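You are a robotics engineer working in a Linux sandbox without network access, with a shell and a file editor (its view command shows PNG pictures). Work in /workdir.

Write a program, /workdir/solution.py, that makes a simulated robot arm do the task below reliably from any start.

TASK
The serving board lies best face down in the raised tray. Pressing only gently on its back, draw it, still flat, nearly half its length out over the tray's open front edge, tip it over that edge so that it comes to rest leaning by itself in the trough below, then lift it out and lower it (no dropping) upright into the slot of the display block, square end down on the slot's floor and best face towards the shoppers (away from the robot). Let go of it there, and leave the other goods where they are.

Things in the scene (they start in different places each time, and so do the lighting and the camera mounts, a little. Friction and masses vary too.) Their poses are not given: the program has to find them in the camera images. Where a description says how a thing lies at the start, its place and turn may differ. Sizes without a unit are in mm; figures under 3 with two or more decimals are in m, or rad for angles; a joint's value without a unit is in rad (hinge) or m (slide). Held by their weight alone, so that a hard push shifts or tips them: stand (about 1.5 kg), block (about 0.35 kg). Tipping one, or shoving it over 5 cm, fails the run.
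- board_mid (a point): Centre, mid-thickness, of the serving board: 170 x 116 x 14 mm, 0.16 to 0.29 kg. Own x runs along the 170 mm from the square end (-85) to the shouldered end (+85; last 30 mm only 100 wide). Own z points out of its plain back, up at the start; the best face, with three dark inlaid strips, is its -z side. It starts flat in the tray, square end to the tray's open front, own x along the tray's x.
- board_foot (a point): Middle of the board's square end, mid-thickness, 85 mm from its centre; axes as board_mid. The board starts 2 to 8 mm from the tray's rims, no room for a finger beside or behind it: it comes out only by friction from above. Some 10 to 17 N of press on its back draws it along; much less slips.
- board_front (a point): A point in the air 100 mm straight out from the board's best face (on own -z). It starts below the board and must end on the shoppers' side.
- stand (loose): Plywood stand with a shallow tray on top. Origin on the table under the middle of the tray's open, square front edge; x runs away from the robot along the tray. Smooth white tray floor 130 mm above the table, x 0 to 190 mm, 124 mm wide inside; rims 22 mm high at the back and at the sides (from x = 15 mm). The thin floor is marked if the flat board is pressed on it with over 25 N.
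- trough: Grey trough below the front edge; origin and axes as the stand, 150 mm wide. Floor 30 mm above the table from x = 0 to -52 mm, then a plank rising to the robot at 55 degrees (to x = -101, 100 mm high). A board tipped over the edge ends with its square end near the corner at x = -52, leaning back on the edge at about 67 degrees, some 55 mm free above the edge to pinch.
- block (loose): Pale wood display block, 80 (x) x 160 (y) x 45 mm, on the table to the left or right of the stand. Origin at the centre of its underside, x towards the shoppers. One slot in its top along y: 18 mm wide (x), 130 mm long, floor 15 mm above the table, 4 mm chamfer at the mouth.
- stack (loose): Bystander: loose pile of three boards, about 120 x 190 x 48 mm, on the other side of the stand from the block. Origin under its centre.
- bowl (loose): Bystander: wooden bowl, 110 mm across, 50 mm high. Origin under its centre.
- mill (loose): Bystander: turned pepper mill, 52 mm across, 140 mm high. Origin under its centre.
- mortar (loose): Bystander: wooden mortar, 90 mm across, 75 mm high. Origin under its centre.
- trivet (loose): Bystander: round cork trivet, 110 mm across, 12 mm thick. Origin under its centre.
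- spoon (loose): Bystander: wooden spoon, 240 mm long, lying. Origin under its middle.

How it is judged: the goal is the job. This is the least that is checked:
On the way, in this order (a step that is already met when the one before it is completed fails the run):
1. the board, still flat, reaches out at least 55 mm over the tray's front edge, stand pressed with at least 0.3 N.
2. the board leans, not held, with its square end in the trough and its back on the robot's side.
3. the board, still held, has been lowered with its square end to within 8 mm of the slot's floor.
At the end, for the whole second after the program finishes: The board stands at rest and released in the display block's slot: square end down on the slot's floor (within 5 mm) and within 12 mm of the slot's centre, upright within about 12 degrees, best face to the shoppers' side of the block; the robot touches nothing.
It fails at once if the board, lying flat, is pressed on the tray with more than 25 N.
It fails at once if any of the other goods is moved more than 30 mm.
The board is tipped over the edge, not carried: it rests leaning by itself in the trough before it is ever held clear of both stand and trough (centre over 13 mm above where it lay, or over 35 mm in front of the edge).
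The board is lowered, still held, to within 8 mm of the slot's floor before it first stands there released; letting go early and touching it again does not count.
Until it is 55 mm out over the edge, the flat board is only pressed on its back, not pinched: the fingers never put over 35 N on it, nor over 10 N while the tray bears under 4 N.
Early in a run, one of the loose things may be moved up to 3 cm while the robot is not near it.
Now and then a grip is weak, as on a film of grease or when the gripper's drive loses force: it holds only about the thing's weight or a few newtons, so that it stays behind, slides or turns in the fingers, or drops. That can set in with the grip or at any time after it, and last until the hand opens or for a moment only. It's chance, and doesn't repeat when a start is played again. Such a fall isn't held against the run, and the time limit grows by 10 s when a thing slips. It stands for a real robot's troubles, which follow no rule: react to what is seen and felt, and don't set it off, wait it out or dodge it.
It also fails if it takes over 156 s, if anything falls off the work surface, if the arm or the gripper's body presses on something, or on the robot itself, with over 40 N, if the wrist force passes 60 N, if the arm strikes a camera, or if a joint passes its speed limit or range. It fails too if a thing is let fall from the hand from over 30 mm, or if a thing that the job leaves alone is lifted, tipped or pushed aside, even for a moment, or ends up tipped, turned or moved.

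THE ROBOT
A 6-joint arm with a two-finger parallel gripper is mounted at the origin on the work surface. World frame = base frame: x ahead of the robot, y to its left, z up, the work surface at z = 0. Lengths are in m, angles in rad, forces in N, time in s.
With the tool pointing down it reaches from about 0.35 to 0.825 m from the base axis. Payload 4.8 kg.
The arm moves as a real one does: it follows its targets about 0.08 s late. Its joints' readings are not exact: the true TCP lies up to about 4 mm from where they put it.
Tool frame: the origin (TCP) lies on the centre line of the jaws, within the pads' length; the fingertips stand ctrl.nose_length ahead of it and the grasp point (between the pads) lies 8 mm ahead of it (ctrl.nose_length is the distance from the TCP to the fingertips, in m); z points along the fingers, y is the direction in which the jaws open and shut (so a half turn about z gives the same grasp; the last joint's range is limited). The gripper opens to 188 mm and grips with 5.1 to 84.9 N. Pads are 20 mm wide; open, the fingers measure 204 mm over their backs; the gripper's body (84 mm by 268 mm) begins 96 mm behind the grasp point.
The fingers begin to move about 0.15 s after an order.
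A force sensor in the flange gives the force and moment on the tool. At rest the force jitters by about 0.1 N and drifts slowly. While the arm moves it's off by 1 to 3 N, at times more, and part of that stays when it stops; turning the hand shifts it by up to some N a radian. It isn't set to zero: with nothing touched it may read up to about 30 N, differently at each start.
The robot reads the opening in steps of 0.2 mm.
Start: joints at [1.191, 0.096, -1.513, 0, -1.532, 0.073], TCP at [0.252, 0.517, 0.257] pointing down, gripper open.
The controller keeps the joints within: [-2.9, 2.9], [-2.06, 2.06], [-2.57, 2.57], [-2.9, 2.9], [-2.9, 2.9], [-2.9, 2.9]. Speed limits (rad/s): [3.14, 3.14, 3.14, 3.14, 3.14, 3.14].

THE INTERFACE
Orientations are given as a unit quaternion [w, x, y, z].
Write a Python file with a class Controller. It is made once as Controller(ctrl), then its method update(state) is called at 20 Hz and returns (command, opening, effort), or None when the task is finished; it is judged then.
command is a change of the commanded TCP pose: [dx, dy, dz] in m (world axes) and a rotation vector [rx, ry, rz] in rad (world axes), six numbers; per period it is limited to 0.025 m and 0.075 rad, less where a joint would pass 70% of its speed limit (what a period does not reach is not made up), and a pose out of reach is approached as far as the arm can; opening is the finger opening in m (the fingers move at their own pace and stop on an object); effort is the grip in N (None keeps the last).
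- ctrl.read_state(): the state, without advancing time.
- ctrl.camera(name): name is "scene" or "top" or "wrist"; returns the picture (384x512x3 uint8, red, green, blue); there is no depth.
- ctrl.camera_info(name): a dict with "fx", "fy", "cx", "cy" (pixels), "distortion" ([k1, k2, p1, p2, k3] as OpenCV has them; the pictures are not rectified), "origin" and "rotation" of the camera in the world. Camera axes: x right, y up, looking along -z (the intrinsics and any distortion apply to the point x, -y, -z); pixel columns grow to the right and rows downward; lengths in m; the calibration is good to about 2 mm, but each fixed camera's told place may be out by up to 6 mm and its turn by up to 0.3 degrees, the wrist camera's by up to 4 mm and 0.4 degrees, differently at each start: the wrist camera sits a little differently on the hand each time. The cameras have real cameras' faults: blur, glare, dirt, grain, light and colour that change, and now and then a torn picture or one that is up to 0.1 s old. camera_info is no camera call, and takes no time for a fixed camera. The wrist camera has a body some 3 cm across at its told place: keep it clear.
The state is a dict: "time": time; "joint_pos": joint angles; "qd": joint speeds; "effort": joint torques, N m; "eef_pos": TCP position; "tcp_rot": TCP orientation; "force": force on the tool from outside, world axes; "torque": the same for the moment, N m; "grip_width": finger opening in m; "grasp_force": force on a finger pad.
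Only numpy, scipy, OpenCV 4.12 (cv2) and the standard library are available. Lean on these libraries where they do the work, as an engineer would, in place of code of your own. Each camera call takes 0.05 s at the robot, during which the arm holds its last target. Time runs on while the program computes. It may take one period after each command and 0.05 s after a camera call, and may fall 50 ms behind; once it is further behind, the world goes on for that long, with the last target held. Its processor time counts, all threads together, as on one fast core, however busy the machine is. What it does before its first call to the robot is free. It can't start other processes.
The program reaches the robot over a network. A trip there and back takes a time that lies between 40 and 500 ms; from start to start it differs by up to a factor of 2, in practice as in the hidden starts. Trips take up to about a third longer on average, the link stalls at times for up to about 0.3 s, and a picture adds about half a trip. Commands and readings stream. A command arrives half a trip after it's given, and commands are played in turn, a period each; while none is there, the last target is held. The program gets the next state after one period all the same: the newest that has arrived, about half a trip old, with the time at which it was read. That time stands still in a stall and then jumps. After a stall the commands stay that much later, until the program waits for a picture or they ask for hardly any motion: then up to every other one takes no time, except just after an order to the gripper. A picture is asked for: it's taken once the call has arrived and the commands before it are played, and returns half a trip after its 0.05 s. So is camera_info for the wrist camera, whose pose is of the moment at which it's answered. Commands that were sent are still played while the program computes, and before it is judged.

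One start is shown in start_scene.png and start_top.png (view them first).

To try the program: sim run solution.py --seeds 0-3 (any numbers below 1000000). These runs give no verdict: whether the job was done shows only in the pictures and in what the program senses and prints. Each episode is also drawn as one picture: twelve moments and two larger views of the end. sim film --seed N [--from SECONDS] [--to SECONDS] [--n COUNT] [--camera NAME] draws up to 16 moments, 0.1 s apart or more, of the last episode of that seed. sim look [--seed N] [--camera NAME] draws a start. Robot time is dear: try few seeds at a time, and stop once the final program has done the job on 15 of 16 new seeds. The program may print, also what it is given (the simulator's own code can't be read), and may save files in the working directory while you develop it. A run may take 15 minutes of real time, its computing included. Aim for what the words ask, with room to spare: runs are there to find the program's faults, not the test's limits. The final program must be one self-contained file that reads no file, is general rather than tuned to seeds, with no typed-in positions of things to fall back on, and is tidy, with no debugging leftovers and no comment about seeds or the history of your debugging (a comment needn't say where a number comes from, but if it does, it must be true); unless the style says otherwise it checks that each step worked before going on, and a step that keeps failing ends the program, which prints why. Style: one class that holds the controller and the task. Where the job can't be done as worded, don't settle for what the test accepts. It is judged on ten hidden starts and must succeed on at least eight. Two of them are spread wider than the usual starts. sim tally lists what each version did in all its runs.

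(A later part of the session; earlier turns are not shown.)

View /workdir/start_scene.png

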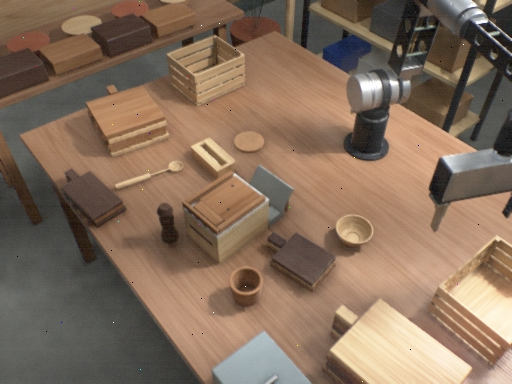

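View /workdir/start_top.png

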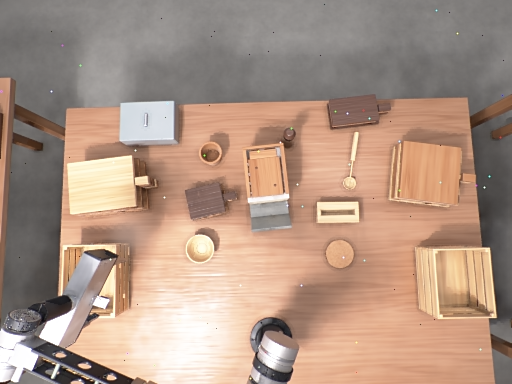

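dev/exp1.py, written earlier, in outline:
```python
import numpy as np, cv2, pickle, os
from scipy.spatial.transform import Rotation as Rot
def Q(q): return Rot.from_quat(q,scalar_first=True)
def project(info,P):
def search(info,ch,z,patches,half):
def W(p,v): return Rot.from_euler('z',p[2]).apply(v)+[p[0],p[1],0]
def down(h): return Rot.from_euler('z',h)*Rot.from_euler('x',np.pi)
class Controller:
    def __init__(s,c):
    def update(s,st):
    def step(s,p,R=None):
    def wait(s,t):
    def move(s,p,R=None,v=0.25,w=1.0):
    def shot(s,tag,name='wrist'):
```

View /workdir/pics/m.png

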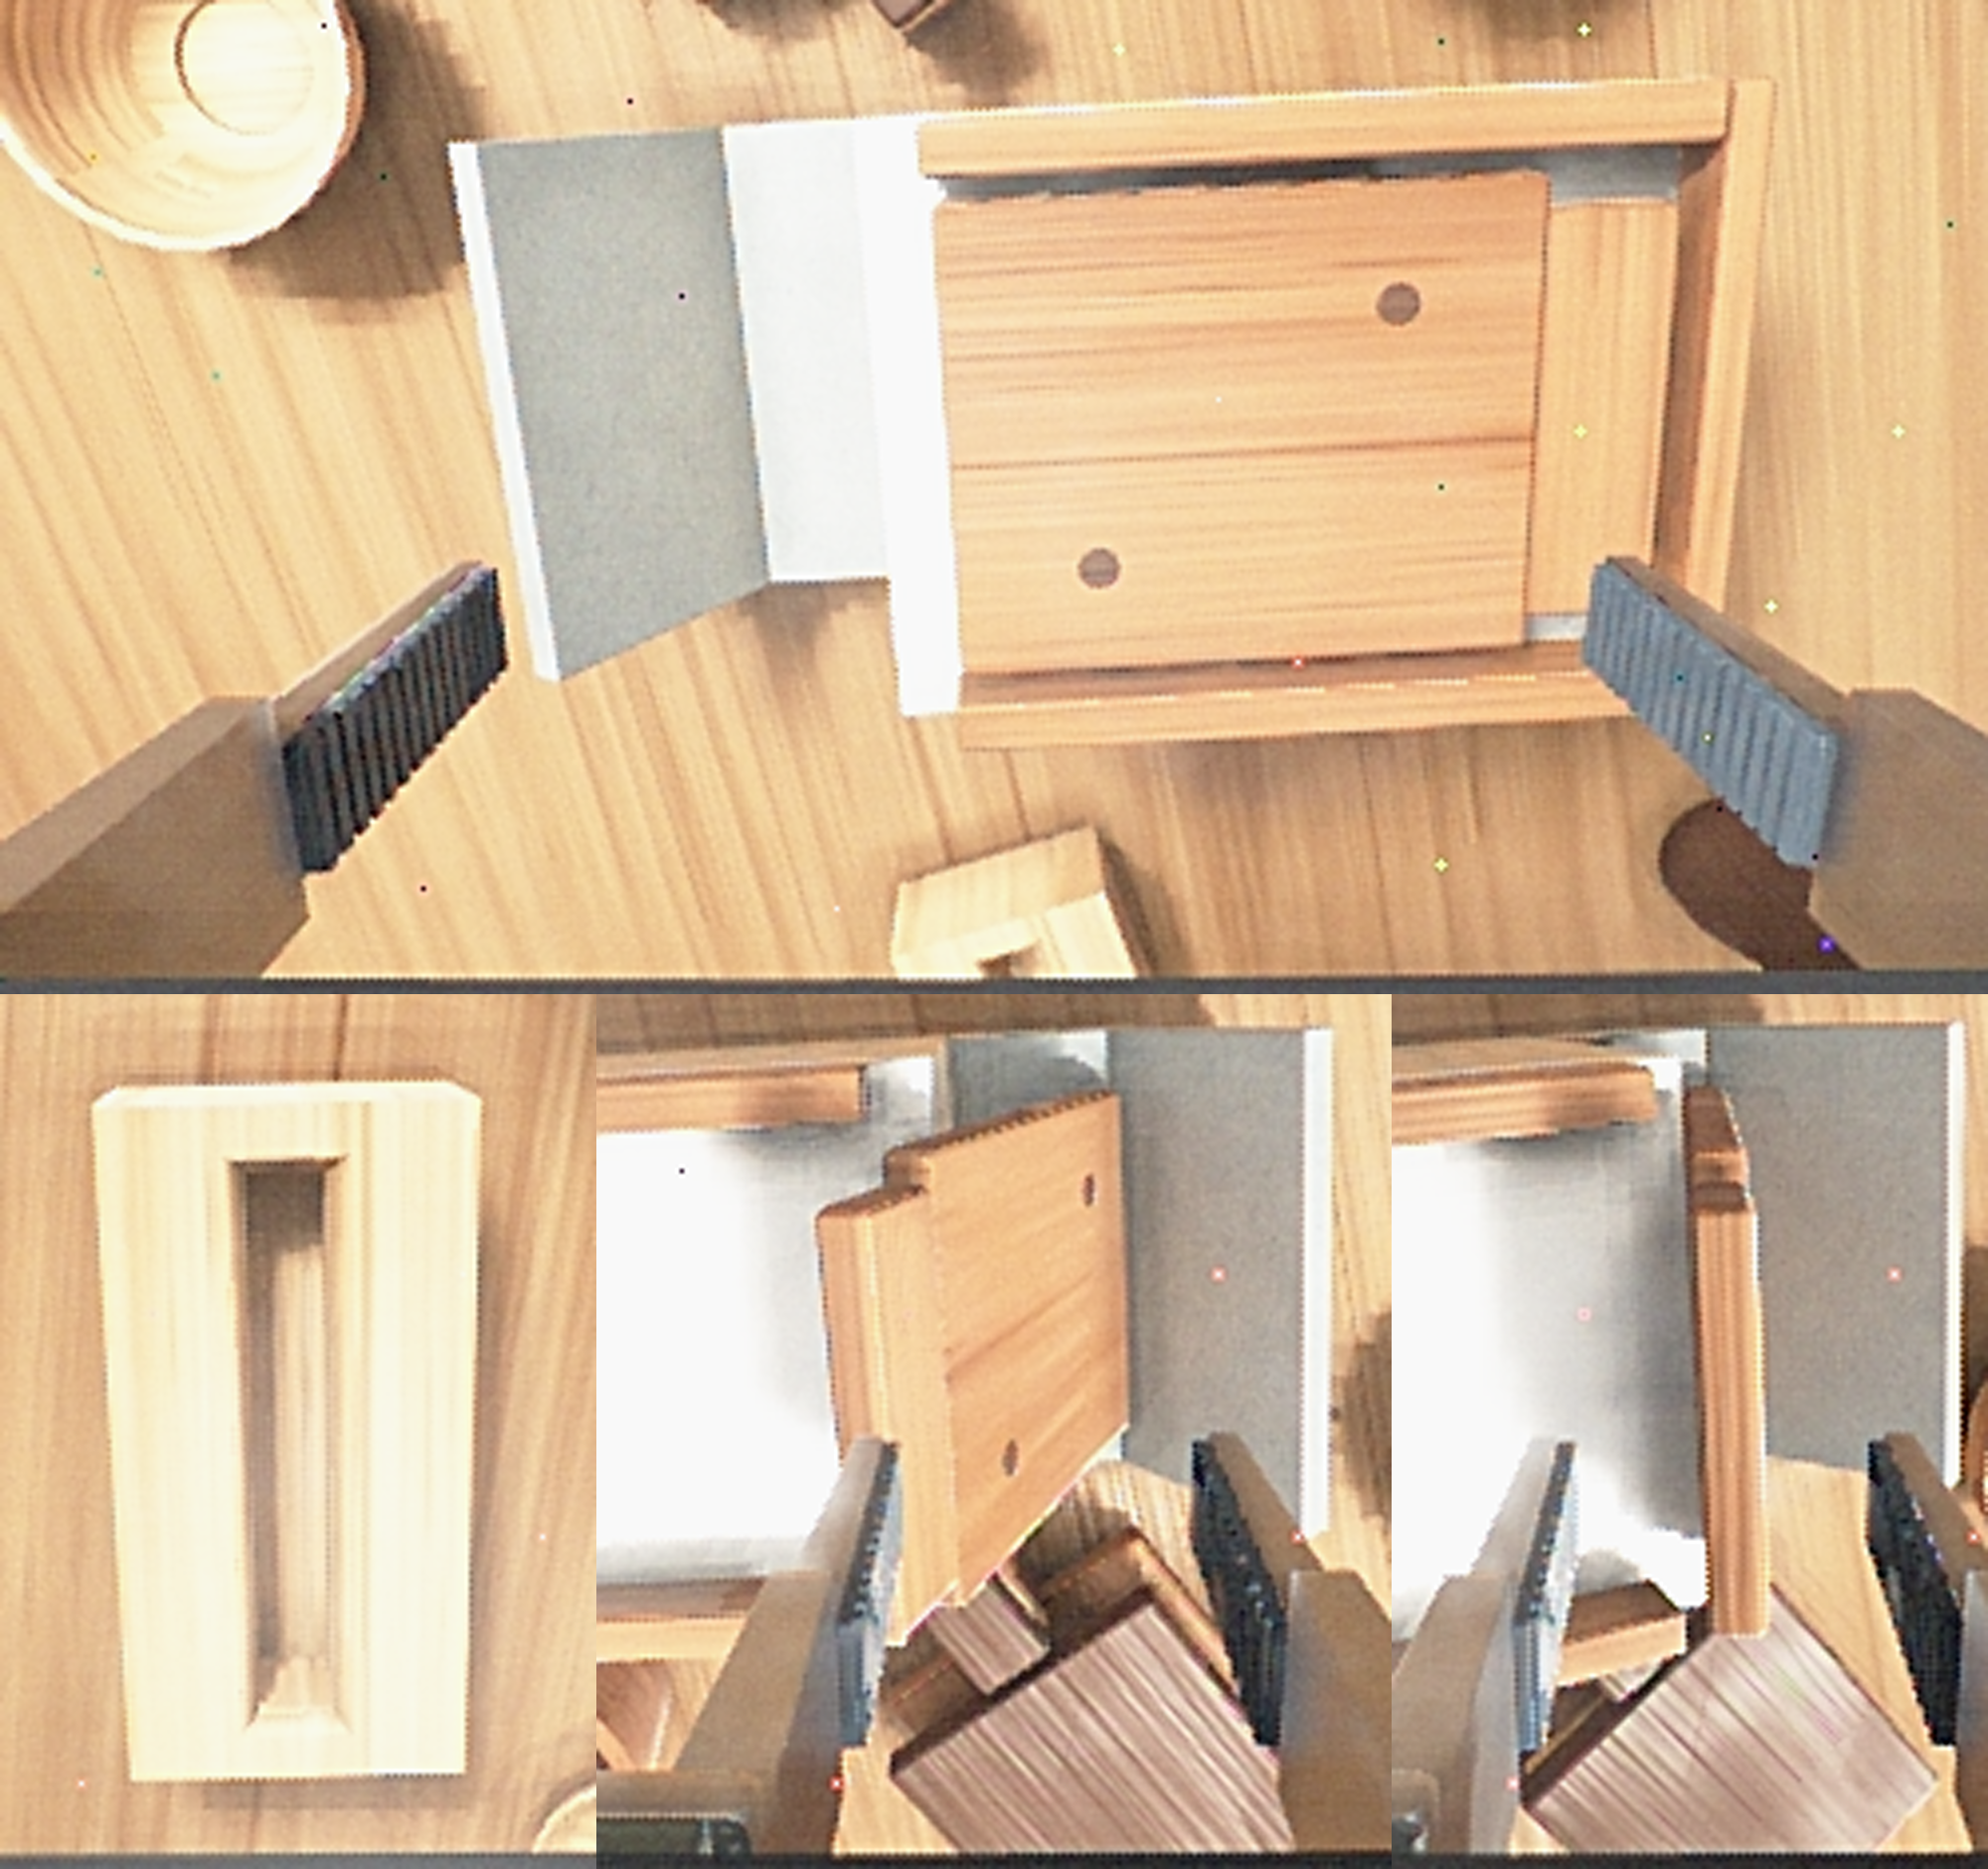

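```bash
cd /workdir; cat > dev/geo.py <<'E'
import numpy as np, cv2, pickle, sys
from scipy.spatial.transform import Rotation as Rot
from scipy.optimize import least_squares
sys.path.insert(0,'dev')
from exp1 import Q,project
d=pickle.load(open('data/e2.pkl','rb'));S={s[0]:s for s in d['shots']}
# triangulate hand-picked features by rectifying to planes
def rect(tag,pose,z,xr,yr,f=5):
    _,im,info,st=S[tag]
    xs=np.arange(xr[0],xr[1],1/f)/1000;ys=np.arange(yr[1],yr[0],-1/f)/1000
    X,Y=np.meshgrid(xs,ys)
    P=np.stack([X,Y,X*0+z],-1)@Rot.from_euler('z',pose[2]).as_matrix().T+[pose[0],pose[1],0]
    o=cv2.remap(im[...,::-1],project(info,P).astype(np.float32),None,cv2.INTER_CUBIC)
    for x in range(xr[0],xr[1],10): cv2.line(o,((x-xr[0])*f,0),((x-xr[0])*f,20 if x%50 else 40),(255,0,0))
    return o
o=[rect(t,d['S'],.152,(-130,220),(-100,100),3) for t in ('stand+','stand-','stand0')]
cv2.imwrite('pics/m.png',np.vstack(o))
# finger corners in the tool frame
_,im,info,st=S['stand+'];Rt=Q(st['tcp_rot']);Rc=Q(info['rotation'])
o=Rt.inv().apply(info['origin']-st['eef_pos']);print(o,(Rt.inv()*Rc).as_rotvec())
K=np.array([[info['fx'],0,info['cx']],[0,info['fy'],info['cy']],[0,0,1]])
for u,v in [(497,570),(507,665),(340,715),(330,870),(1595,567),(1583,660),(1818,745),(1790,862)]:
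    uv=np.array([[[(u*1.006+.5)/4-.5,(v*1.006+.5)/4-.5+80]]]);n=cv2.undistortPoints(uv,K,info['distortion'])[0,0]
    r=(Rt.inv()*Rc).apply([n[0],-n[1],-1]);y=np.sign(r[1])*.094
    print(u,v,(o+r*(y-o[1])/r[1])*1000)
E
python3 dev/geo.py
```

View /workdir/pics/m.png

```text
[ 0.0836 -0.0038 -0.1822] [2.081  2.0809 0.2753]
497 570 [  4.0438 -94.      21.6165]
507 665 [-13.9178 -94.      21.1066]
340 715 [  4.0111 -94.     -31.8723]
330 870 [-14.5839 -94.     -39.6643]
1595 567 [ 8.0057 94.     12.8085]
1583 660 [-8.9559 94.     12.6691]
1818 745 [  8.1798  94.     -47.4158]
1790 862 [ -8.7444  94.     -46.4467]
```

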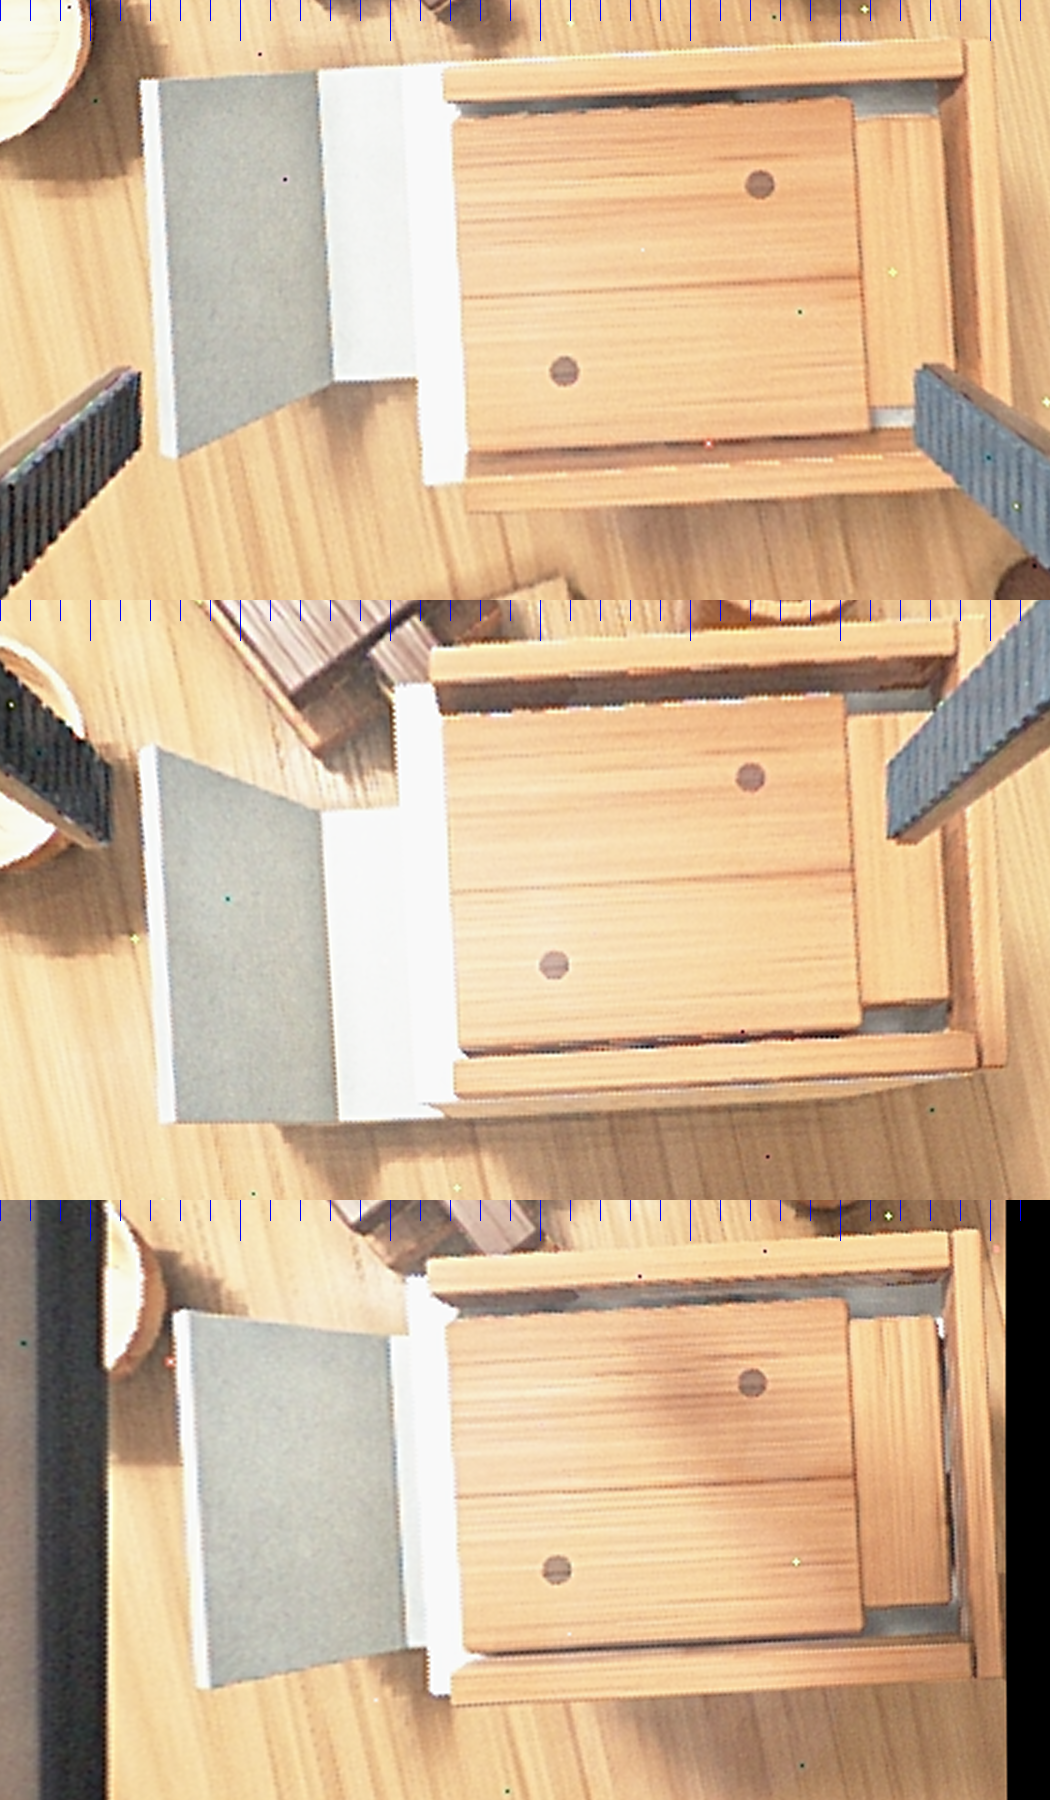

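```bash
cd /workdir; cat > solution.py <<'E'
"""Draw a serving board out of its tray, tip it into the trough, stand it in the display block.

The top camera finds the stand and the block roughly; the wrist camera then places them and
the board by fitting their edges.  Each task step is a generator that yields one command a
period.  Readings arrive late, so whatever may end in contact is done slowly.
"""
from types import SimpleNamespace

import cv2
import numpy as np
from scipy.optimize import differential_evolution
from scipy.spatial.transform import Rotation

MM = 0.001
PERIOD = 0.05
UP = np.array([0.0, 0.0, 1.0])
TRIES = 4

BOARD_LENGTH, BOARD_THICKNESS = 170 * MM, 14 * MM
TRAY_FLOOR, TROUGH_FLOOR = 130 * MM, 30 * MM
BLOCK_TOP, SLOT_FLOOR = 45 * MM, 15 * MM

PRESS = 12.5                # N on the board's back while drawing it
OVERHANG = 78 * MM          # aim of the draw; the board would topple at about 83 mm
MIN_OVERHANG = 69 * MM
GRIP = 50.0                 # N
GRIP_DEPTH = 42 * MM        # how far the fingertips reach down the board
OPEN, PINCH_OPEN = 188 * MM, 42 * MM
CARRY_HEIGHT = 80 * MM      # of the board's square end
TRAVEL_HEIGHT = 250 * MM    # of the empty hand

# Plan-view patterns for the top camera: (x from, x to, half width, value), later ones on top.
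STAND_PATTERN = [(-125, 150, 95, 0), (-100, 15, 72, 1)]
BLOCK_PATTERN = [(-55, 55, 95, 0), (-40, 40, 80, 1), (-9, 9, 65, 0)]


def pose(x=0.0, y=0.0, z=0.0, yaw=0.0, pitch=0.0, roll=0.0):
    """4x4 pose(s); the arguments may be arrays."""
    values = np.stack(np.broadcast_arrays(x, y, z, yaw, pitch, roll), axis=-1).astype(float)
    result = np.tile(np.eye(4), values.shape[:-1] + (1, 1))
    result[..., :3, :3] = Rotation.from_euler("ZYX", values[..., 3:]).as_matrix()
    result[..., :3, 3] = values[..., :3]
    return result


def pose_from(position, quaternion):
    result = pose(*position)
    result[:3, :3] = Rotation.from_quat(quaternion, scalar_first=True).as_matrix()
    return result


def point(frame, x=0.0, y=0.0, z=0.0):
    return frame[:3, :3] @ [x, y, z] + frame[:3, 3]


def angles(frame):
    """Yaw, pitch and roll."""
    return Rotation.from_matrix(frame[:3, :3]).as_euler("ZYX")


def project(lens, points):
    """Pixels of points given in camera axes."""
    x, y = -points[..., 0] / points[..., 2], points[..., 1] / points[..., 2]
    k1, k2, p1, p2, k3 = lens["distortion"]
    r = np.minimum(x * x + y * y, 1.5)
    radial = 1 + r * (k1 + r * (k2 + r * k3))
    u = x * radial + 2 * p1 * x * y + p2 * (r + 2 * x * x)
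    v = y * radial + 2 * p2 * x * y + p1 * (r + 2 * y * y)
    return np.stack([lens["fx"] * u + lens["cx"], lens["fy"] * v + lens["cy"]], axis=-1)


def pixels(view, frame, points):
    """Pixels of points (n x 3) given in one frame or in each of many."""
    relative = np.linalg.inv(view.camera) @ frame
    turned = points @ np.swapaxes(relative[..., :3, :3], -1, -2)
    return project(view.lens, turned + relative[..., None, :3, 3])


def pieces(*lines):
    """Cut polylines (mm) into short straight pieces (m)."""
    result = []
    for line in lines:
        for start, end in zip(line, line[1:]):
            count = max(1, round(np.linalg.norm(np.subtract(end, start)) / 30))
            knots = np.linspace(start, end, count + 1)
            result += zip(knots, knots[1:])
    return np.array(result) * MM


def rectangle(x, y, z):
    return [(-x, -y, z), (x, -y, z), (x, y, z), (-x, y, z), (-x, -y, z)]


STAND_EDGES = pieces(
    [(-52, -75, 30), (-101, -75, 100), (-101, 75, 100), (-52, 75, 30), (-52, -75, 30)],
    [(-106, -75, 96.5), (-106, 75, 96.5)],
    [(0, -74, 130), (0, 74, 130)],
    [(15, -62, 152), (190, -62, 152), (190, 62, 152), (15, 62, 152), (15, 74, 152),
     (200, 74, 152), (200, -74, 152), (15, -74, 152), (15, -62, 152)])
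BLOCK_EDGES = pieces(rectangle(40, 80, 45), rectangle(13, 69, 45), rectangle(9, 65, 41))
BOARD_OUTLINE = [(-85, -58), (55, -58), (55, -50), (85, -50),
                 (85, 50), (55, 50), (55, 58), (-85, 58)]


def board_edges(view, board):
    """The edges of the board's faces that are turned to the camera."""
    eye = (np.linalg.inv(board) @ view.camera)[:3, 3] / MM
    lines = []
    for a, b in zip(BOARD_OUTLINE, BOARD_OUTLINE[1:] + BOARD_OUTLINE[:1]):
        side_seen = np.dot(eye[:2] - a, (b[1] - a[1], a[0] - b[0])) > 0
        for z in (-7, 7):
            if side_seen != (eye[2] / z > 1):
                lines.append([(*a, z), (*b, z)])
        if side_seen:
            lines += [[(*a, -7), (*a, 7)], [(*b, -7), (*b, 7)]]
    return pieces(*lines)


def board_on_edge(overhang, y, skew, lean):
    """The board in the stand's frame, resting on the tray's front edge."""
    return (pose(0, y, TRAY_FLOOR, pitch=-lean)
            @ pose(-overhang, 0, BOARD_THICKNESS / 2, yaw=skew) @ pose(BOARD_LENGTH / 2))


def gradients(view, blur):
    """Steps in brightness and in blueness across columns and rows, none on the gripper."""
    red, green, blue = np.moveaxis(np.log(view.image + 20), -1, 0)
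    channels = np.dstack([(red + green + blue) / 3, blue - red])
    channels = cv2.GaussianBlur(channels, (0, 0), blur)
    steps = np.dstack([cv2.Sobel(channels, -1, 1, 0), cv2.Sobel(channels, -1, 0, 1)])
    steps[view.hidden] = 0
    return steps * (blur / 3)


def edge_support(view, steps, edges, frames):
    """For each candidate frame, how well the picture shows the edges there (0 to 1)."""
    ends = pixels(view, frames, edges.reshape(-1, 3)).astype(np.float32)
    start, along = ends[:, ::2], ends[:, 1::2] - ends[:, ::2]
    mean = sum(cv2.remap(steps, start + share * along, None, cv2.INTER_LINEAR)
               for share in (0.1, 0.3, 0.5, 0.7, 0.9)) / 5
    along /= np.linalg.norm(along, axis=-1, keepdims=True) + 1e-6
    step = np.linalg.norm(mean[..., :2] * along[..., 1:] - mean[..., 2:] * along[..., :1], axis=-1)
    return np.mean(step / (step + 0.12), axis=-1)


def fit(views, edges, place, guess, span):
    """Parameters within guess +- span for which place(view, *parameters) best fits the views."""
    best, span = np.array(guess, float), np.array(span, float)
    low, high = best - span, best + span
    for blur, share, population in ((2.5, 1.0, 40), (1.0, 0.25, 15)):
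        steps = [gradients(view, blur) for view in views]

        def cost(candidates):
            return -np.mean([edge_support(view, step, edges, place(view, *candidates))
                             for view, step in zip(views, steps)], axis=0)

        bounds = zip(np.maximum(best - share * span, low), np.minimum(best + share * span, high))
        result = differential_evolution(
            cost, list(bounds), strategy="randtobest1bin", popsize=population, maxiter=50,
            tol=0.002, recombination=0.9, polish=False, vectorized=True, updating="deferred",
            rng=0)
        best = result.x
    return best, -result.fun


def find_in_plan(view, channel, height, pattern):
    """Pose of the best match of a pattern in a plan view within reach, and its correlation."""
    cell, half = 4 * MM, 40
    x, y = np.meshgrid(np.arange(0.18, 0.84, cell), np.arange(-0.66, 0.66, cell), indexing="ij")
    grid = np.stack([x, y, np.full_like(x, height)], axis=-1)
    plan = cv2.remap(channel, pixels(view, np.eye(4), grid).astype(np.float32), None,
                     cv2.INTER_LINEAR, borderMode=cv2.BORDER_REPLICATE)
    a, b = np.mgrid[-half:half + 1, -half:half + 1] * cell / MM
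    best = (None, -1.0)
    for yaw in np.radians(np.arange(-36, 37, 3)):
        u, v = a * np.cos(yaw) + b * np.sin(yaw), b * np.cos(yaw) - a * np.sin(yaw)
        template, mask = np.zeros((2,) + a.shape, np.float32)
        for start, end, width, value in pattern:
            inside = (u >= start) & (u <= end) & (abs(v) <= width)
            template[inside], mask[inside] = value, 1
        count = mask.sum()
        template = mask * (template - template.sum() / count)
        match, total, squares = (cv2.matchTemplate(image, kernel, cv2.TM_CCORR) for image, kernel
                                 in ((plan, template), (plan, mask), (plan * plan, mask)))
        spread = np.maximum(squares - total ** 2 / count, 0) + count * 0.03 ** 2
        score = match / np.sqrt(spread) / np.linalg.norm(template)
        if score.max() > best[1]:
            index = tuple(np.add(np.unravel_index(score.argmax(), score.shape), half))
            best = (pose(x[index], y[index], yaw=yaw), score.max())
    return best


class Controller:
    def __init__(self, ctrl):
        self.ctrl = ctrl
        self.nose = ctrl.nose_length
        self.lenses = {name: ctrl.camera_info(name) for name in ("top", "wrist")}
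        self.state = ctrl.read_state()
        told = self.lenses["wrist"]
        self.mount = np.linalg.inv(self.tool()) @ pose_from(told["origin"], told["rotation"])
        # Commanded pose: position, then yaw, pitch and roll of the hand and its spin.
        self.target = np.r_[self.state["eef_pos"], 0, 0, 0, angles(self.tool())[0]]
        self.opening = OPEN
        self.stand = self.block = self.spin = self.touch_height = None
        self.steps = self.task()

    def update(self, state):
        self.state = state
        try:
            return next(self.steps), self.opening, GRIP
        except StopIteration:
            return None
        except RuntimeError as error:
            self.report(f"stopping: {error}")
            return None

    def report(self, text):
        print(f"{self.state['time']:6.1f} s  {text}")

    # ---- Motion

    def tool(self):
        return pose_from(self.state["eef_pos"], self.state["tcp_rot"])

    @staticmethod
    def orientation(target):
        return (Rotation.from_euler("ZYX", target[3:6])
                * Rotation.from_euler("ZX", [target[6], np.pi]))

    def command(self, target):
        turn = self.orientation(target) * self.orientation(self.target).inv()
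        change = np.r_[target[:3] - self.target[:3], turn.as_rotvec()]
        self.target = target
        return change

    def nudge(self, shift):
        return self.command(self.target + np.r_[shift, 0, 0, 0, 0])

    def wait(self, seconds):
        for _ in range(round(seconds / PERIOD)):
            yield np.zeros(6)

    def move(self, position, attitude=None, spin=None, speed=0.25):
        """Smooth straight move; attitude is the hand's yaw, pitch and roll from straight down."""
        start = self.target
        goal = np.r_[position, start[3:6] if attitude is None else attitude,
                     start[6] if spin is None else spin]
        change = goal - start
        turn = np.linalg.norm([change[3] + change[6], change[4], change[5]])
        seconds = max(np.linalg.norm(change[:3]) / speed, turn / 1.2, 0.25) * np.pi / 2
        for phase in np.linspace(0, np.pi, int(seconds / PERIOD) + 2)[1:]:
            yield self.command(start + change * (1 - np.cos(phase)) / 2)

    def move_over(self, frame, x, height, spin=None):
        yield from self.move(point(frame, x, 0, height), (angles(frame)[0], 0, 0), spin)

    def settle(self):
        """Wait until the readings show the arm at rest at its target."""
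        yield from self.wait(0.3)
        still = 0
        for _ in range(50):
            before = self.state
            yield np.zeros(6)
            if self.state["time"] > before["time"]:
                near = np.linalg.norm(self.state["eef_pos"] - self.target[:3]) < 9 * MM
                still = still + 1 if near and np.abs(self.state["qd"]).max() < 0.01 else 0
            if still >= 4:
                return

    def feel(self):
        """The force reading at rest."""
        yield from self.settle()
        readings = []
        for _ in range(4):
            readings.append(self.state["force"])
            yield np.zeros(6)
        return np.mean(readings, axis=0)

    def probe(self, direction, distance, speed, unloaded, limit):
        """Advance until something pushes back with limit N; returns whether it did."""
        def blocked():
            return (unloaded - self.state["force"]) @ direction > limit

        count = max(1, round(distance / (speed * PERIOD)))
        for _ in range(count):
            if blocked():
                return True
            yield self.nudge(direction * distance / count)
        return blocked()

    # ---- Seeing

    def steady_picture(self, name):
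        """The mean of two pictures that agree, which leaves out torn and stale ones."""
        taken = []
        for _ in range(5):
            image = cv2.medianBlur(self.ctrl.camera(name), 3).astype(np.float32)
            grey = np.log(image.mean(axis=2) + 20)
            detail = cv2.GaussianBlur(grey, (0, 0), 1.5) - cv2.GaussianBlur(grey, (0, 0), 4)
            for other, other_detail in taken:
                bands = [part.reshape(24, -1) for part in (detail - other_detail, detail)]
                if np.all(bands[0].std(axis=1) < 0.5 * bands[1].std(axis=1) + 0.004):
                    return (image + other) / 2
            taken.append((image, detail))
        return image

    def look(self):
        """A wrist view from rest; also takes out what the arm is off its target."""
        yield from self.wait(0.5)
        image = self.steady_picture("wrist")
        yield np.zeros(6)
        tool = self.tool()
        view = SimpleNamespace(image=image, lens=self.lenses["wrist"], tool=tool,
                               camera=tool @ self.mount)
        view.hidden = self.gripper_mask(view)
        turn = self.orientation(self.target) * Rotation.from_matrix(tool[:3, :3]).inv()
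        yield np.r_[self.target[:3] - tool[:3, 3], turn.as_rotvec()]
        return view

    def gripper_mask(self, view):
        mask = np.zeros(view.image.shape[:2], np.uint8)
        gap = self.state["grip_width"] / 2 / MM
        for side in (-1, 1):
            for sections in (((21, 13, 10), (-45, 13, 16)), ((-40, 18, 20), (-90, 22, 30))):
                corners = [(x, side * (gap + y), z) for z, width, thickness in sections
                           for x in (-width, width) for y in (-4, thickness)]
                outline = pixels(view, view.tool, np.array(corners) * MM).astype(np.int32)
                cv2.fillConvexPoly(mask, cv2.convexHull(outline), 1)
        mask[312:] = 1
        return mask > 0

    def survey(self):
        """Rough poses of the stand and the block from the top camera."""
        told = self.lenses["top"]
        view = SimpleNamespace(lens=told, camera=pose_from(told["origin"], told["rotation"]))
        for _ in range(TRIES):
            red, green, blue = cv2.split(np.log(self.steady_picture("top") + 8))
            self.stand, stand_score = find_in_plan(view, blue - red, 115 * MM, STAND_PATTERN)
            self.block, block_score = find_in_plan(view, green, BLOCK_TOP, BLOCK_PATTERN)
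            if min(stand_score, block_score) > 0.5:
                return
        raise RuntimeError("the top camera does not show the stand and the block")

    def refit(self, view, edges, frame, reach):
        """Place an upright thing anew, within reach of where it was thought to be."""
        found, support = fit([view], edges, lambda _, *shift: frame @ pose(*shift),
                             np.zeros(4), (reach, reach, 8 * MM, reach * 4))
        return frame @ pose(*found), support

    def locate_stand(self):
        """View the stand from both sides, which also tells how the camera sits on the hand."""
        self.spin = np.copysign(np.pi / 2, self.block[1, 3])
        views = []
        for spin in (-self.spin, self.spin):
            yield from self.move_over(self.stand, 45 * MM, TRAVEL_HEIGHT, spin)
            views.append((yield from self.look()))
            self.stand, support = self.refit(views[-1], STAND_EDGES, self.stand, 45 * MM)
            self.report(f"stand {point(self.stand)} {angles(self.stand)[0]:.3f} {support:.2f}")

        def place(view, x, y, z, yaw, camera_x, camera_y):
            seen_from = view.tool @ pose(-camera_x, -camera_y) @ np.linalg.inv(view.tool)
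            return seen_from @ self.stand @ pose(x, y, z, yaw)

        found, support = fit(views, STAND_EDGES, place, np.zeros(6),
                             (9 * MM, 9 * MM, 6 * MM, 0.03, 8 * MM, 8 * MM))
        self.stand = self.stand @ pose(*found[:4])
        self.mount = pose(*found[4:]) @ self.mount
        views[-1].camera = views[-1].tool @ self.mount
        self.report(f"stand {point(self.stand)} {angles(self.stand)[0]:.3f} {support:.2f} mount {found[4:]}")
        return views[-1]

    def locate_block(self):
        yield from self.move_over(self.block, 0, TRAVEL_HEIGHT - 30 * MM)
        view = yield from self.look()
        self.block, support = self.refit(view, BLOCK_EDGES, self.block, 45 * MM)
        self.report(f"block {point(self.block)} {angles(self.block)[0]:.3f} {support:.2f}")

    def find_board(self, view, guess, span):
        """The board on the tray's front edge: overhang, side offset, skew, lean; and support."""
        edges = board_edges(view, self.stand @ board_on_edge(*guess))
        found, support = fit([view], edges, lambda _, *lie: self.stand @ board_on_edge(*lie),
                             guess, span)
        self.report(f"board {found} {support:.2f}")
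        return found, support

    # ---- The task

    def task(self):
        self.survey()
        view = yield from self.locate_stand()
        lie, _ = self.find_board(view, (-15 * MM, 0, 0, 0), (8 * MM, 6 * MM, 0.05, 1e-4))
        for _ in range(TRIES):
            yield from self.draw(lie)
            yield from self.move_over(self.stand, 10 * MM, 205 * MM)
            view = yield from self.look()
            lie, _ = self.find_board(view, (35 * MM, 0, 0, 0), (55 * MM, 10 * MM, 0.15, 1e-4))
            if lie[0] > MIN_OVERHANG:
                break
        yield from self.tip(lie)
        self.opening = OPEN
        yield from self.move_over(self.stand, -40 * MM, TRAVEL_HEIGHT)
        yield from self.locate_block()
        yield from self.move_over(self.stand, -30 * MM, TRAVEL_HEIGHT)
        view = yield from self.look()
        self.stand, support = self.refit(view, STAND_EDGES, self.stand, 10 * MM)
        self.report(f"stand {point(self.stand)} {angles(self.stand)[0]:.3f} {support:.2f}")
        lie, _ = self.find_board(view, (105 * MM, 0, 0, 1.05), (15 * MM, 25 * MM, 0.15, 0.3))
        yield from self.pinch(self.stand @ board_on_edge(*lie))
        yield from self.carry()
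        yield from self.insert()

    def draw(self, lie):
        """Press the shut fingers on the board's back and draw it out to OVERHANG."""
        self.opening = 0.0
        spot = point(self.stand @ board_on_edge(*lie), 28 * MM, 0, BOARD_THICKNESS / 2)
        spot[2] += self.nose
        yield from self.move(spot + 25 * MM * UP, speed=0.1)
        yield from self.move(spot + (7 if self.touch_height is None else 2) * MM * UP, speed=0.05)
        unloaded = yield from self.feel()
        if not (yield from self.probe(-UP, 16 * MM, 1.6 * MM, unloaded, 2.0)):
            raise RuntimeError("the fingers do not meet the board")
        self.touch_height = self.state["eef_pos"][2]
        # The touch shows how much of the height seen was the camera's own offset.
        error = self.touch_height - spot[2]
        self.report(f"touch {error}")
        self.stand = pose(z=error) @ self.stand
        self.mount = pose(z=-error) @ self.mount
        yield from self.move(np.r_[self.target[:2], self.touch_height - 1.3 * MM])
        distance, drawn = OVERHANG - lie[0], 0.0
        for count in range(1000):
            speed = min(3 * MM + 12 * MM * count * PERIOD, 22 * MM)
            step = min(speed * PERIOD, distance - drawn)
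            drawn += step
            press = self.state["force"][2] - unloaded[2]
            yield self.nudge(-self.stand[:3, 0] * step + UP * (press - PRESS) * 0.06 * MM * PERIOD)
            if drawn >= distance:
                break
        yield from self.wait(0.3)
        yield from self.move(self.target[:3] + 10 * MM * UP, speed=0.03)

    def tip(self, lie):
        """Push the overhanging part down until the board slides into the trough."""
        yield from self.move(point(self.stand, -40 * MM, lie[1], 152 * MM + self.nose), speed=0.1)
        unloaded = yield from self.feel()
        yield from self.probe(-UP, 42 * MM, 15 * MM, unloaded, 5.0)
        yield from self.wait(0.4)
        yield from self.move(point(self.stand, -45 * MM, lie[1], 215 * MM), speed=0.15)

    def pinch(self, board):
        self.opening = PINCH_OPEN
        hand = board @ pose(pitch=np.pi / 2)
        reach = BOARD_LENGTH / 2 - GRIP_DEPTH + self.nose
        yield from self.move(point(hand, -1 * MM, 0, reach + GRIP_DEPTH + 20 * MM), angles(hand))
        yield from self.settle()
        yield from self.move(point(hand, -1 * MM, 0, reach), speed=0.06)
        unloaded = yield from self.feel()
        self.opening = 0.0
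        yield from self.wait(1.5)
        self.report(f"pinch {self.state['grip_width']} {self.state['grasp_force']} {self.state['force'] - unloaded}")

    def carry(self):
        length = BOARD_LENGTH - GRIP_DEPTH + self.nose
        stand_from_world = np.linalg.inv(self.stand)
        y = point(stand_from_world, *self.target[:3])[1]
        side = np.sign(point(stand_from_world, *point(self.block))[1])
        yield from self.move(self.target[:3] + self.stand[:3, :3] @ [8 * MM, 0, 45 * MM], speed=0.1)
        yield from self.move(point(self.stand, -25 * MM, side * 150 * MM, CARRY_HEIGHT + length), (angles(self.stand)[0], 0.15, 0))
        yield from self.move_over(self.block, 0, BLOCK_TOP + 15 * MM + length)

    def insert(self):
        length = BOARD_LENGTH - GRIP_DEPTH + self.nose
        view = yield from self.look()
        block, support = self.refit(view, BLOCK_EDGES, self.block, 10 * MM)
        self.report(f"block {point(block)} {angles(block)[0]:.3f} {support:.2f}")
        yield from self.move_over(self.block, 0, BLOCK_TOP + 5 * MM + length)
        unloaded = yield from self.feel()
        hit = yield from self.probe(-UP, 45 * MM, 4 * MM, unloaded, 4.0)
        self.report(f"hit {hit} {self.state['eef_pos'][2] - length - self.block[2, 3]} {self.state['force'] - unloaded}")
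        yield from self.move(np.r_[self.target[:2], self.state["eef_pos"][2]])
        self.opening = 70 * MM
        yield from self.wait(1.0)
        yield from self.move(self.target[:3] + 70 * MM * UP, speed=0.1)
        self.opening = OPEN
        yield from self.move_over(self.block, -50 * MM, TRAVEL_HEIGHT)
        view = yield from self.look()
E
cat > dev/tail.py <<'E'

import pickle, os, time
np.set_printoptions(precision=4, suppress=True, linewidth=150)
_fit = fit
FITS = []
def fit(views, edges, place, guess, span, *a, **k):
    t = time.process_time()
    best, sup = _fit(views, edges, place, guess, span, *a, **k)
    for v in views:
        FITS.append((v.image.astype(np.uint8), v.hidden, pixels(v, place(v, *best), edges.reshape(-1, 3)), sup, time.process_time() - t))
    return best, sup
class Tap:
    def __init__(s, c): s.c = c; s.nose_length = c.nose_length; s.raw = []; s.camera_info = c.camera_info; s.read_state = c.read_state
    def camera(s, n):
        im = s.c.camera(n); s.raw.append((n, im)); return im
_C = Controller
class Controller(_C):
    def __init__(s, c):
        s.log = []; s.views = []; s.lines = []
        super().__init__(Tap(c))
    def report(s, t):
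        s.lines.append((s.state['time'], t)); super().report(t)
    def look(s, *a, **k):
        v = yield from super().look(*a, **k)
        s.views.append(dict(view=v, stand=s.stand, block=s.block, t=s.state['time'], mount=s.mount, width=s.state['grip_width']))
        return v
    def update(s, st):
        r = super().update(st)
        s.log.append((st, s.target.copy(), s.opening))
        if r is None or (st['time'] > 153 and not hasattr(s, 'saved')):
            s.saved = 1
            f = f'/workdir/data/r{len(os.listdir("/workdir/data"))}.pkl'
            pickle.dump(dict(log=s.log, views=s.views, fits=FITS, raw=s.ctrl.raw, lines=s.lines, lenses=s.lenses), open(f, 'wb'))
            print(f, 'pictures', len(s.ctrl.raw), 'looks', len(s.views))
        return r
E
cat > dev/show.py <<'E'
import pickle,sys,cv2,numpy as np
o=[]
for k in sys.argv[1:]:
  d=pickle.load(open(f'data/r{k}.pkl','rb'))
  for im,hid,px,sup,t in d['fits']:
    v=im[...,::-1].copy();v[hid]=v[hid]*0.7
    v=cv2.resize(v,None,fx=1.5,fy=1.5,interpolation=cv2.INTER_CUBIC)
    for a,b in ((px+.5)*1.5-.5).reshape(-1,2,2): cv2.line(v,tuple((16*(a*.8+b*.2)).astype(int)),tuple((16*(b*.8+a*.2)).astype(int)),(255,0,0),1,cv2.LINE_AA,4)
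    v=v[110:480,135:635].copy();cv2.putText(v,'%s %.2f %.2fs'%(k,sup,t),(5,15),0,.5,(0,0,255),2);o.append(v)
while len(o)%4:o.append(o[0]*0)
cv2.imwrite('pics/m.png',np.vstack([np.hstack(o[i:i+4]) for i in range(0,len(o),4)]))
E
cat > dev/go.sh <<'E'
cd /workdir; cat solution.py dev/tail.py $2 > dev/run.py; sim run dev/run.py --seeds $1
E
cat > dev/off1.py <<'E'
import sys,time;sys.path.insert(0,'.')
exec(open('solution.py').read());exec(open('dev/tail.py').read())
d=pickle.load(open('data/e2.pkl','rb'));S={s[0]:s for s in d['shots']}
c=_C.__new__(_C)
def V(t):
    _,im,info,st=S[t];c.state=st
    v=SimpleNamespace(image=cv2.medianBlur(im,3).astype(np.float32),lens=info,tool=c.tool(),camera=pose_from(info['origin'],info['rotation']));v.hidden=c.gripper_mask(v);return v
for t in ('stand+','stand-','stand0','lean'):
    c.stand,s=c.refit(V(t),STAND_EDGES,pose(*d['S'][:2],0,d['S'][2])@pose(.02,-.02),.045);print(point(c.stand),angles(c.stand),s)
c.find_board(V('lean'),(105 * MM, 0, 0, 1.05), (15 * MM, 25 * MM, 0.15, 0.3))
c.find_board(V('stand-'),(-15 * MM, 0, 0, 0), (8 * MM, 6 * MM, 0.05, 1e-4))
for t in ('dragged','out'):c.find_board(V(t),(35 * MM, 0, 0, 0), (55 * MM, 10 * MM, 0.15, 1e-4))
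for t in ('block_hi','block_lo'):
    b,s=c.refit(V(t),BLOCK_EDGES,pose(*d['B'][:2],0,d['B'][2])@pose(.02,-.02),.045);print(point(b),angles(b),s)
pickle.dump(dict(fits=FITS),open('data/rx.pkl','wb'))
E
python3 dev/off1.py; python3 dev/show.py x
```

View /workdir/pics/m.png

```text
[0.5011 0.1092 0.0007] [-0.1552  0.      0.    ] 0.523317813873291
[0.4996 0.116  0.0009] [-0.1541  0.      0.    ] 0.5570091009140015
[0.4978 0.1131 0.0014] [-0.1561  0.      0.    ] 0.5806565880775452
[ 0.4933  0.1176 -0.007 ] [-0.1528  0.      0.    ] 0.4189816117286682
  58.9 s  board [ 0.097   0.0021 -0.013   1.1896] 0.57
  23.1 s  board [-0.023   0.0021 -0.0008  0.    ] 0.64
  47.4 s  board [ 0.0632  0.0014 -0.0141 -0.0001] 0.42
  50.7 s  board [ 0.0659  0.0041 -0.0167  0.0001] 0.50
[ 0.4943 -0.1682  0.004 ] [0.1373 0.     0.    ] 0.5822812914848328
[ 0.495  -0.1713 -0.    ] [0.1269 0.     0.    ] 0.5389849543571472
```

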